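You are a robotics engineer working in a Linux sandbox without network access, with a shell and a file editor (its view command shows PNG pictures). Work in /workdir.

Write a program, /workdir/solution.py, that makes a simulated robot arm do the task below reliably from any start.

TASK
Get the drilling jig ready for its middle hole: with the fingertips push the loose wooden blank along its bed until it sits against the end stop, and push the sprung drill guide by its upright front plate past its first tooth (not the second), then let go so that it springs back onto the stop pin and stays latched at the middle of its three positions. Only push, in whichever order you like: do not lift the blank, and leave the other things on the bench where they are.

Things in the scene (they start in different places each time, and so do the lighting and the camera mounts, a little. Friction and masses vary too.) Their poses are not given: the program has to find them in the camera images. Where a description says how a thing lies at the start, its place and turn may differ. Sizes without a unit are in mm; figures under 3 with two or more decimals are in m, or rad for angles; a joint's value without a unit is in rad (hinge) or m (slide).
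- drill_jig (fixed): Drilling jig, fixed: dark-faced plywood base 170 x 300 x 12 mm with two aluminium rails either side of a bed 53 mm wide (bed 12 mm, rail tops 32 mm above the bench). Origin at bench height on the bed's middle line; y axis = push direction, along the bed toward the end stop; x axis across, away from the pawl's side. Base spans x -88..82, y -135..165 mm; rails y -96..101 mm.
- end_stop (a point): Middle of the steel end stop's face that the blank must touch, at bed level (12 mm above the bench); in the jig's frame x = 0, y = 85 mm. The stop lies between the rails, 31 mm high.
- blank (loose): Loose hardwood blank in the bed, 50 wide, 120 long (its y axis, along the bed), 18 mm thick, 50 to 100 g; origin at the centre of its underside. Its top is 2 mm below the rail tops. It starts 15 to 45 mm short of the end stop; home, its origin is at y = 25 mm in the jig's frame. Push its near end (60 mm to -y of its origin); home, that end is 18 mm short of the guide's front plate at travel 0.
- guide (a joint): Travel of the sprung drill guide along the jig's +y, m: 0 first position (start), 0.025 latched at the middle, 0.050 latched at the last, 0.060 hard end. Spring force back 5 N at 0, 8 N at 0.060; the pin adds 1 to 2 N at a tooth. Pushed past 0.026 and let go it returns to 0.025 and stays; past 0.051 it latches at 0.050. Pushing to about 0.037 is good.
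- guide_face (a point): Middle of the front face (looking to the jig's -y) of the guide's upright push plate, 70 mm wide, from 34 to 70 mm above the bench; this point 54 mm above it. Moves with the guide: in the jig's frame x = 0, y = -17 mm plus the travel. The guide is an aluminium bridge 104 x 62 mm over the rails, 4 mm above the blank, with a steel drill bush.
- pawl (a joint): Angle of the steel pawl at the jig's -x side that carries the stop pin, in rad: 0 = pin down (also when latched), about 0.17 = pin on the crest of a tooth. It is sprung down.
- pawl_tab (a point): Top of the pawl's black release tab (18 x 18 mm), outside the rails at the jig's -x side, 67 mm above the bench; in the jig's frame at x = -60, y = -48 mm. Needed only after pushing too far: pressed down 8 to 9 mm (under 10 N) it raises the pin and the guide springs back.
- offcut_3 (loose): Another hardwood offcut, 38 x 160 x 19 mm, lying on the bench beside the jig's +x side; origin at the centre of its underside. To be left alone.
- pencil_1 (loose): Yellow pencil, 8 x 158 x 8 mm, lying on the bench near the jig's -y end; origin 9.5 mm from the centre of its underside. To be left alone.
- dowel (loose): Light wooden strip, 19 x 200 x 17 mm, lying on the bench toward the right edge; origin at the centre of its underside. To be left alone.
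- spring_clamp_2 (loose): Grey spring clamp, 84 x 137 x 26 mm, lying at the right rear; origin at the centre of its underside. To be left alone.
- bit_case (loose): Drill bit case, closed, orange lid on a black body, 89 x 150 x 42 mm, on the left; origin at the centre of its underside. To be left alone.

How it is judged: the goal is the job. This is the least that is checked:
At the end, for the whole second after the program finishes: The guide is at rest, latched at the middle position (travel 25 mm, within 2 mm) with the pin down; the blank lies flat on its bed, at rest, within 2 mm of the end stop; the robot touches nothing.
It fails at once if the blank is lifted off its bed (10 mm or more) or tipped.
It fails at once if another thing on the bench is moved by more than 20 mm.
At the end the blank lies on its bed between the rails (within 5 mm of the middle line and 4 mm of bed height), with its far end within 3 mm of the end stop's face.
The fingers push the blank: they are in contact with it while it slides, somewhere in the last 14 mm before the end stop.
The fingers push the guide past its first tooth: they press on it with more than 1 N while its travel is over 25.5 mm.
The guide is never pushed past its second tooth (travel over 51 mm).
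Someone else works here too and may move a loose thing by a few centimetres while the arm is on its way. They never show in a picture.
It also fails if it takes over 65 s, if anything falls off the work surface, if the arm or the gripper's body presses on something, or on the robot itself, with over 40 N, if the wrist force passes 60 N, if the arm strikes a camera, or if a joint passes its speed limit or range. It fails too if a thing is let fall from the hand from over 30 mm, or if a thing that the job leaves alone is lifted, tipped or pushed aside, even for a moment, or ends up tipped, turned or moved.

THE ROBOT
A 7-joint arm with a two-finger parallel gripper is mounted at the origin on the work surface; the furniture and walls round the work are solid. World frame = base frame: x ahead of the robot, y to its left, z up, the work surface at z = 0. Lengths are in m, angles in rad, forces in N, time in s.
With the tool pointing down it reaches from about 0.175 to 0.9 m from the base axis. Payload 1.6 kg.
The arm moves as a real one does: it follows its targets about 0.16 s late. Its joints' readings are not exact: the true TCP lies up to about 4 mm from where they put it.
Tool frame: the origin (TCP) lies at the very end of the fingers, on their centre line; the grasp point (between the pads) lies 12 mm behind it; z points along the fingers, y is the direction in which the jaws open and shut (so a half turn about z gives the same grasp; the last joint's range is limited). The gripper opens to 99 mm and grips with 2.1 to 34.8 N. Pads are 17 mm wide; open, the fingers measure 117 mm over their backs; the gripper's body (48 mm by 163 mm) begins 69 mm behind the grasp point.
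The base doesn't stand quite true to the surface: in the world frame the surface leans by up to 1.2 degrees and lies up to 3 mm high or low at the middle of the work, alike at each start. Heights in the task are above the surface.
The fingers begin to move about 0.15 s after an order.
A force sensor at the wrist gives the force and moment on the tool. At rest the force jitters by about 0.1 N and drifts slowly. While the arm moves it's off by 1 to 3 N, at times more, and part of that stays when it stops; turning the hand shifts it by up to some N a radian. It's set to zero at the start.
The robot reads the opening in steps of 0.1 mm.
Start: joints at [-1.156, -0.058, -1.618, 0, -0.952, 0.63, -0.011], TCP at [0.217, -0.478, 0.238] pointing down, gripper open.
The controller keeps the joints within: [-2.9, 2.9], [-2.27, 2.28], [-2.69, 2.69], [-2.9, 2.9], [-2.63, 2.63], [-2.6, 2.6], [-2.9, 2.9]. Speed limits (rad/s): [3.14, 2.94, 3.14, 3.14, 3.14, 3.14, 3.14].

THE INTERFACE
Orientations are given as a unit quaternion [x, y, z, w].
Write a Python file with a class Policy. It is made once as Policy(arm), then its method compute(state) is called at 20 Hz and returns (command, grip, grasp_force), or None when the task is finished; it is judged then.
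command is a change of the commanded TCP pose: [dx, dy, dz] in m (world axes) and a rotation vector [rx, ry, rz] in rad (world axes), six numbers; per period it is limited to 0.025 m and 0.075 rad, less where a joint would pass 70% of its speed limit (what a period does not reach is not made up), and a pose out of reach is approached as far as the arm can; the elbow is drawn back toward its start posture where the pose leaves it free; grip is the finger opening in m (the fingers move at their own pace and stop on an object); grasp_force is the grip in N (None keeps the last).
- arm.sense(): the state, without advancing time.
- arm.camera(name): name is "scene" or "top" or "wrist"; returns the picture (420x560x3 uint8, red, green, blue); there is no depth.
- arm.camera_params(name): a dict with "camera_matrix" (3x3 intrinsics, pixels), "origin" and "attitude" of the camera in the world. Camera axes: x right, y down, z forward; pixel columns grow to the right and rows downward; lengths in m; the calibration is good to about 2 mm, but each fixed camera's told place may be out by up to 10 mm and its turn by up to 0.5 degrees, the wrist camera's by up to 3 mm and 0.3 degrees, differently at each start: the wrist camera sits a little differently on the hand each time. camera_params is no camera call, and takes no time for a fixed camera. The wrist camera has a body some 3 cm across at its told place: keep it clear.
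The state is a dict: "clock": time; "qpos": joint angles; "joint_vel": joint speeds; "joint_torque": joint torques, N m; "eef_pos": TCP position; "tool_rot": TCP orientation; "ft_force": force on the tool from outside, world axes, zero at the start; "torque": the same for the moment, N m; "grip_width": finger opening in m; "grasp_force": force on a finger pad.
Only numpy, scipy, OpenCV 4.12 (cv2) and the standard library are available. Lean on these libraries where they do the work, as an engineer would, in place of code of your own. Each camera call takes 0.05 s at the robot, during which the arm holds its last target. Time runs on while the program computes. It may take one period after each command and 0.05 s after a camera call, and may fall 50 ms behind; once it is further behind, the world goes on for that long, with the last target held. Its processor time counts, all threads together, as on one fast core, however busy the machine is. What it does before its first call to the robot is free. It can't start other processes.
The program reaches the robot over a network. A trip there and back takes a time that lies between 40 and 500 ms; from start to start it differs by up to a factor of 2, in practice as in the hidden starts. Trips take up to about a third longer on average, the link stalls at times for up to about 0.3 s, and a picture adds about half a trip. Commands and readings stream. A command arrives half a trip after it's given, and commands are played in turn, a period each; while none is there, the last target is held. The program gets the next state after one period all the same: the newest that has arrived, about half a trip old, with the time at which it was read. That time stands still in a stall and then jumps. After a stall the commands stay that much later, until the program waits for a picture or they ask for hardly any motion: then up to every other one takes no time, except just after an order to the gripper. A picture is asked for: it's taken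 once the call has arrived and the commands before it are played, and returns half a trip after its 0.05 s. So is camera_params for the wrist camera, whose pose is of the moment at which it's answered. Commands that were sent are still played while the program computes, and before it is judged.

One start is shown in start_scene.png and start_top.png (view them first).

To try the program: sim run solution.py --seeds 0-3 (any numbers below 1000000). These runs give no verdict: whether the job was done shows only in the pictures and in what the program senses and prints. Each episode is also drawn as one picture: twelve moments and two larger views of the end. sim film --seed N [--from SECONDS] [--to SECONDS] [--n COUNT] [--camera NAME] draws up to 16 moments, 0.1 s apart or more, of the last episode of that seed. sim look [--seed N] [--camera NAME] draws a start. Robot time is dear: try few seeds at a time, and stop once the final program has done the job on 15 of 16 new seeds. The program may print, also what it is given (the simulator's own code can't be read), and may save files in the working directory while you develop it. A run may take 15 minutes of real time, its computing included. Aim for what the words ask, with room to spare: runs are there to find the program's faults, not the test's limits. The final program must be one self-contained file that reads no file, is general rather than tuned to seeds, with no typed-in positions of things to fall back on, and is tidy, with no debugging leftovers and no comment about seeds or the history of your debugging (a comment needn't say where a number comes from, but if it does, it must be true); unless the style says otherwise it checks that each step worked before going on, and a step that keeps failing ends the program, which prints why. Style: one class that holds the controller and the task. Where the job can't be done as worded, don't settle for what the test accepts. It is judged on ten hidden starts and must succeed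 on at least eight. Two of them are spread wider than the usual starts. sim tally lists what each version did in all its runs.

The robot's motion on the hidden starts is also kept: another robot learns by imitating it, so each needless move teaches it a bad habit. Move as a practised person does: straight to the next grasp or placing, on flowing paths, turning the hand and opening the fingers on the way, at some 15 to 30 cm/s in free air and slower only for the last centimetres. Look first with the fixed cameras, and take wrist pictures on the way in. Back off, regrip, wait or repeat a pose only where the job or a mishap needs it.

View /workdir/start_scene.png

View /workdir/start_top.png

```bash
cd /workdir; ls -la; sim --help; sim run --help; sim look --help; sim film --help; python3 -V; nproc
```

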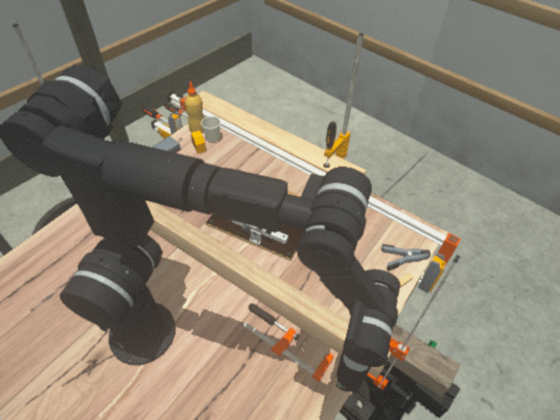

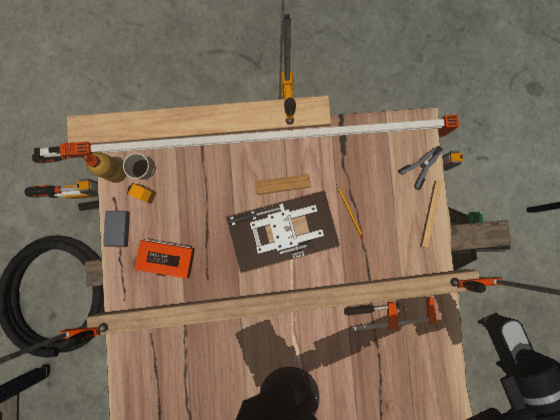

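```text
total 760
drwxr-xr-x  3 agent agent   4096 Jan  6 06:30 .
drwxr-xr-x 23 root  root    4096 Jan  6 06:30 ..
drwxr-xr-x  2 agent agent   4096 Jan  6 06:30 pics
-rw-r--r--  1 agent agent 388284 Jan  1  1970 start_scene.png
-rw-r--r--  1 agent agent 374673 Jan  1  1970 start_top.png
usage: sim [-h] {run,look,film,tally} ...

positional arguments:
  {run,look,film,tally}

options:
  -h, --help            show this help message and exit
usage: sim run [-h] [--seeds SEEDS] [--film] program

positional arguments:
  program

options:
  -h, --help     show this help message and exit
  --seeds SEEDS
  --film
usage: sim look [-h] [--seed SEED] [--camera CAMERA]

options:
  -h, --help       show this help message and exit
  --seed SEED
  --camera CAMERA
usage: sim film [-h] [--seed SEED] [--from START] [--to STOP] [--n N]
                [--camera CAMERA]

options:
  -h, --help       show this help message and exit
  --seed SEED
  --from START
  --to STOP
  --n N
  --camera CAMERA
Python 3.13.15
4
```

```bash
cd /workdir; for s in 0 1 2 3; do sim look --seed $s --camera top; done; sim look --seed 0 --camera wrist; sim look --seed 1; ls -la pics; sim tally
```

```bash
cd /workdir; python3 -c "
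import cv2
im=cv2.imread('start_top.png')
cv2.imwrite('/tmp/c.png',cv2.resize(im[160:300,200:380],None,fx=6,fy=6,interpolation=cv2.INTER_CUBIC))"; python3 -c "import matplotlib; print(matplotlib.__version__)"; pip list 2>/dev/null
```

View /tmp/c.png

```text
picture: /workdir/pics/look_1.png
picture: /workdir/pics/look_2.png
picture: /workdir/pics/look_3.png
picture: /workdir/pics/look_4.png
picture: /workdir/pics/look_5.png
picture: /workdir/pics/look_6.png
total 2212
drwxr-xr-x 2 agent agent   4096 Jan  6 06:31 .
drwxr-xr-x 3 agent agent   4096 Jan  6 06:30 ..
-rw-r--r-- 1 agent agent 380956 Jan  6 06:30 look_1.png
-rw-r--r-- 1 agent agent 384236 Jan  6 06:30 look_2.png
-rw-r--r-- 1 agent agent 387878 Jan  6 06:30 look_3.png
-rw-r--r-- 1 agent agent 385830 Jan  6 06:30 look_4.png
-rw-r--r-- 1 agent agent 311073 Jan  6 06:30 look_5.png
-rw-r--r-- 1 agent agent 394866 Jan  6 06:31 look_6.png
no runs yet
```

```text
Traceback (most recent call last):
  File "<string>", line 1, in <module>
    import matplotlib; print(matplotlib.__version__)
    ^^^^^^^^^^^^^^^^^
ModuleNotFoundError: No module named 'matplotlib'
```

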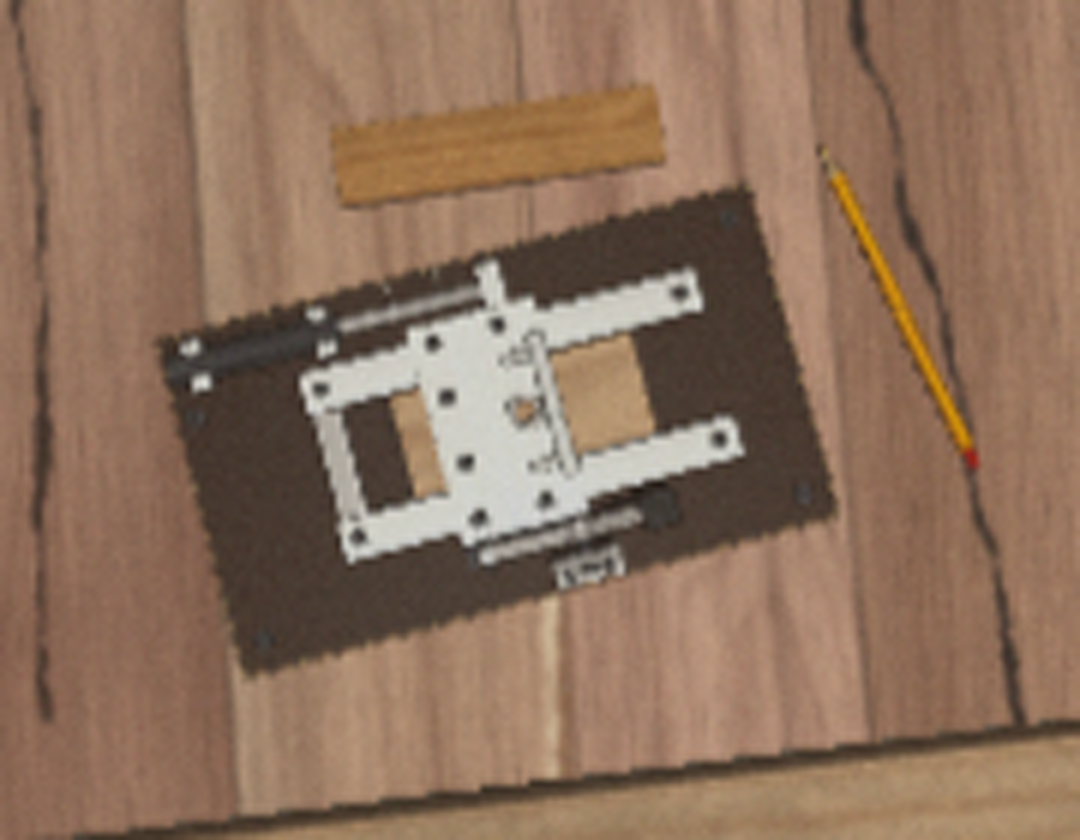

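```bash
cd /workdir; python3 -c "
import cv2,numpy as np
I=[cv2.imread(f'pics/look_{i}.png') for i in range(1,7)]
print([i.shape for i in I])
cv2.imwrite('/tmp/c.png',np.vstack([np.hstack(I[0:2]),np.hstack(I[2:4]),np.hstack(I[4:6])]))"
```

View /tmp/c.png

```text
[(420, 560, 3), (420, 560, 3), (420, 560, 3), (420, 560, 3), (420, 560, 3), (420, 560, 3)]
```

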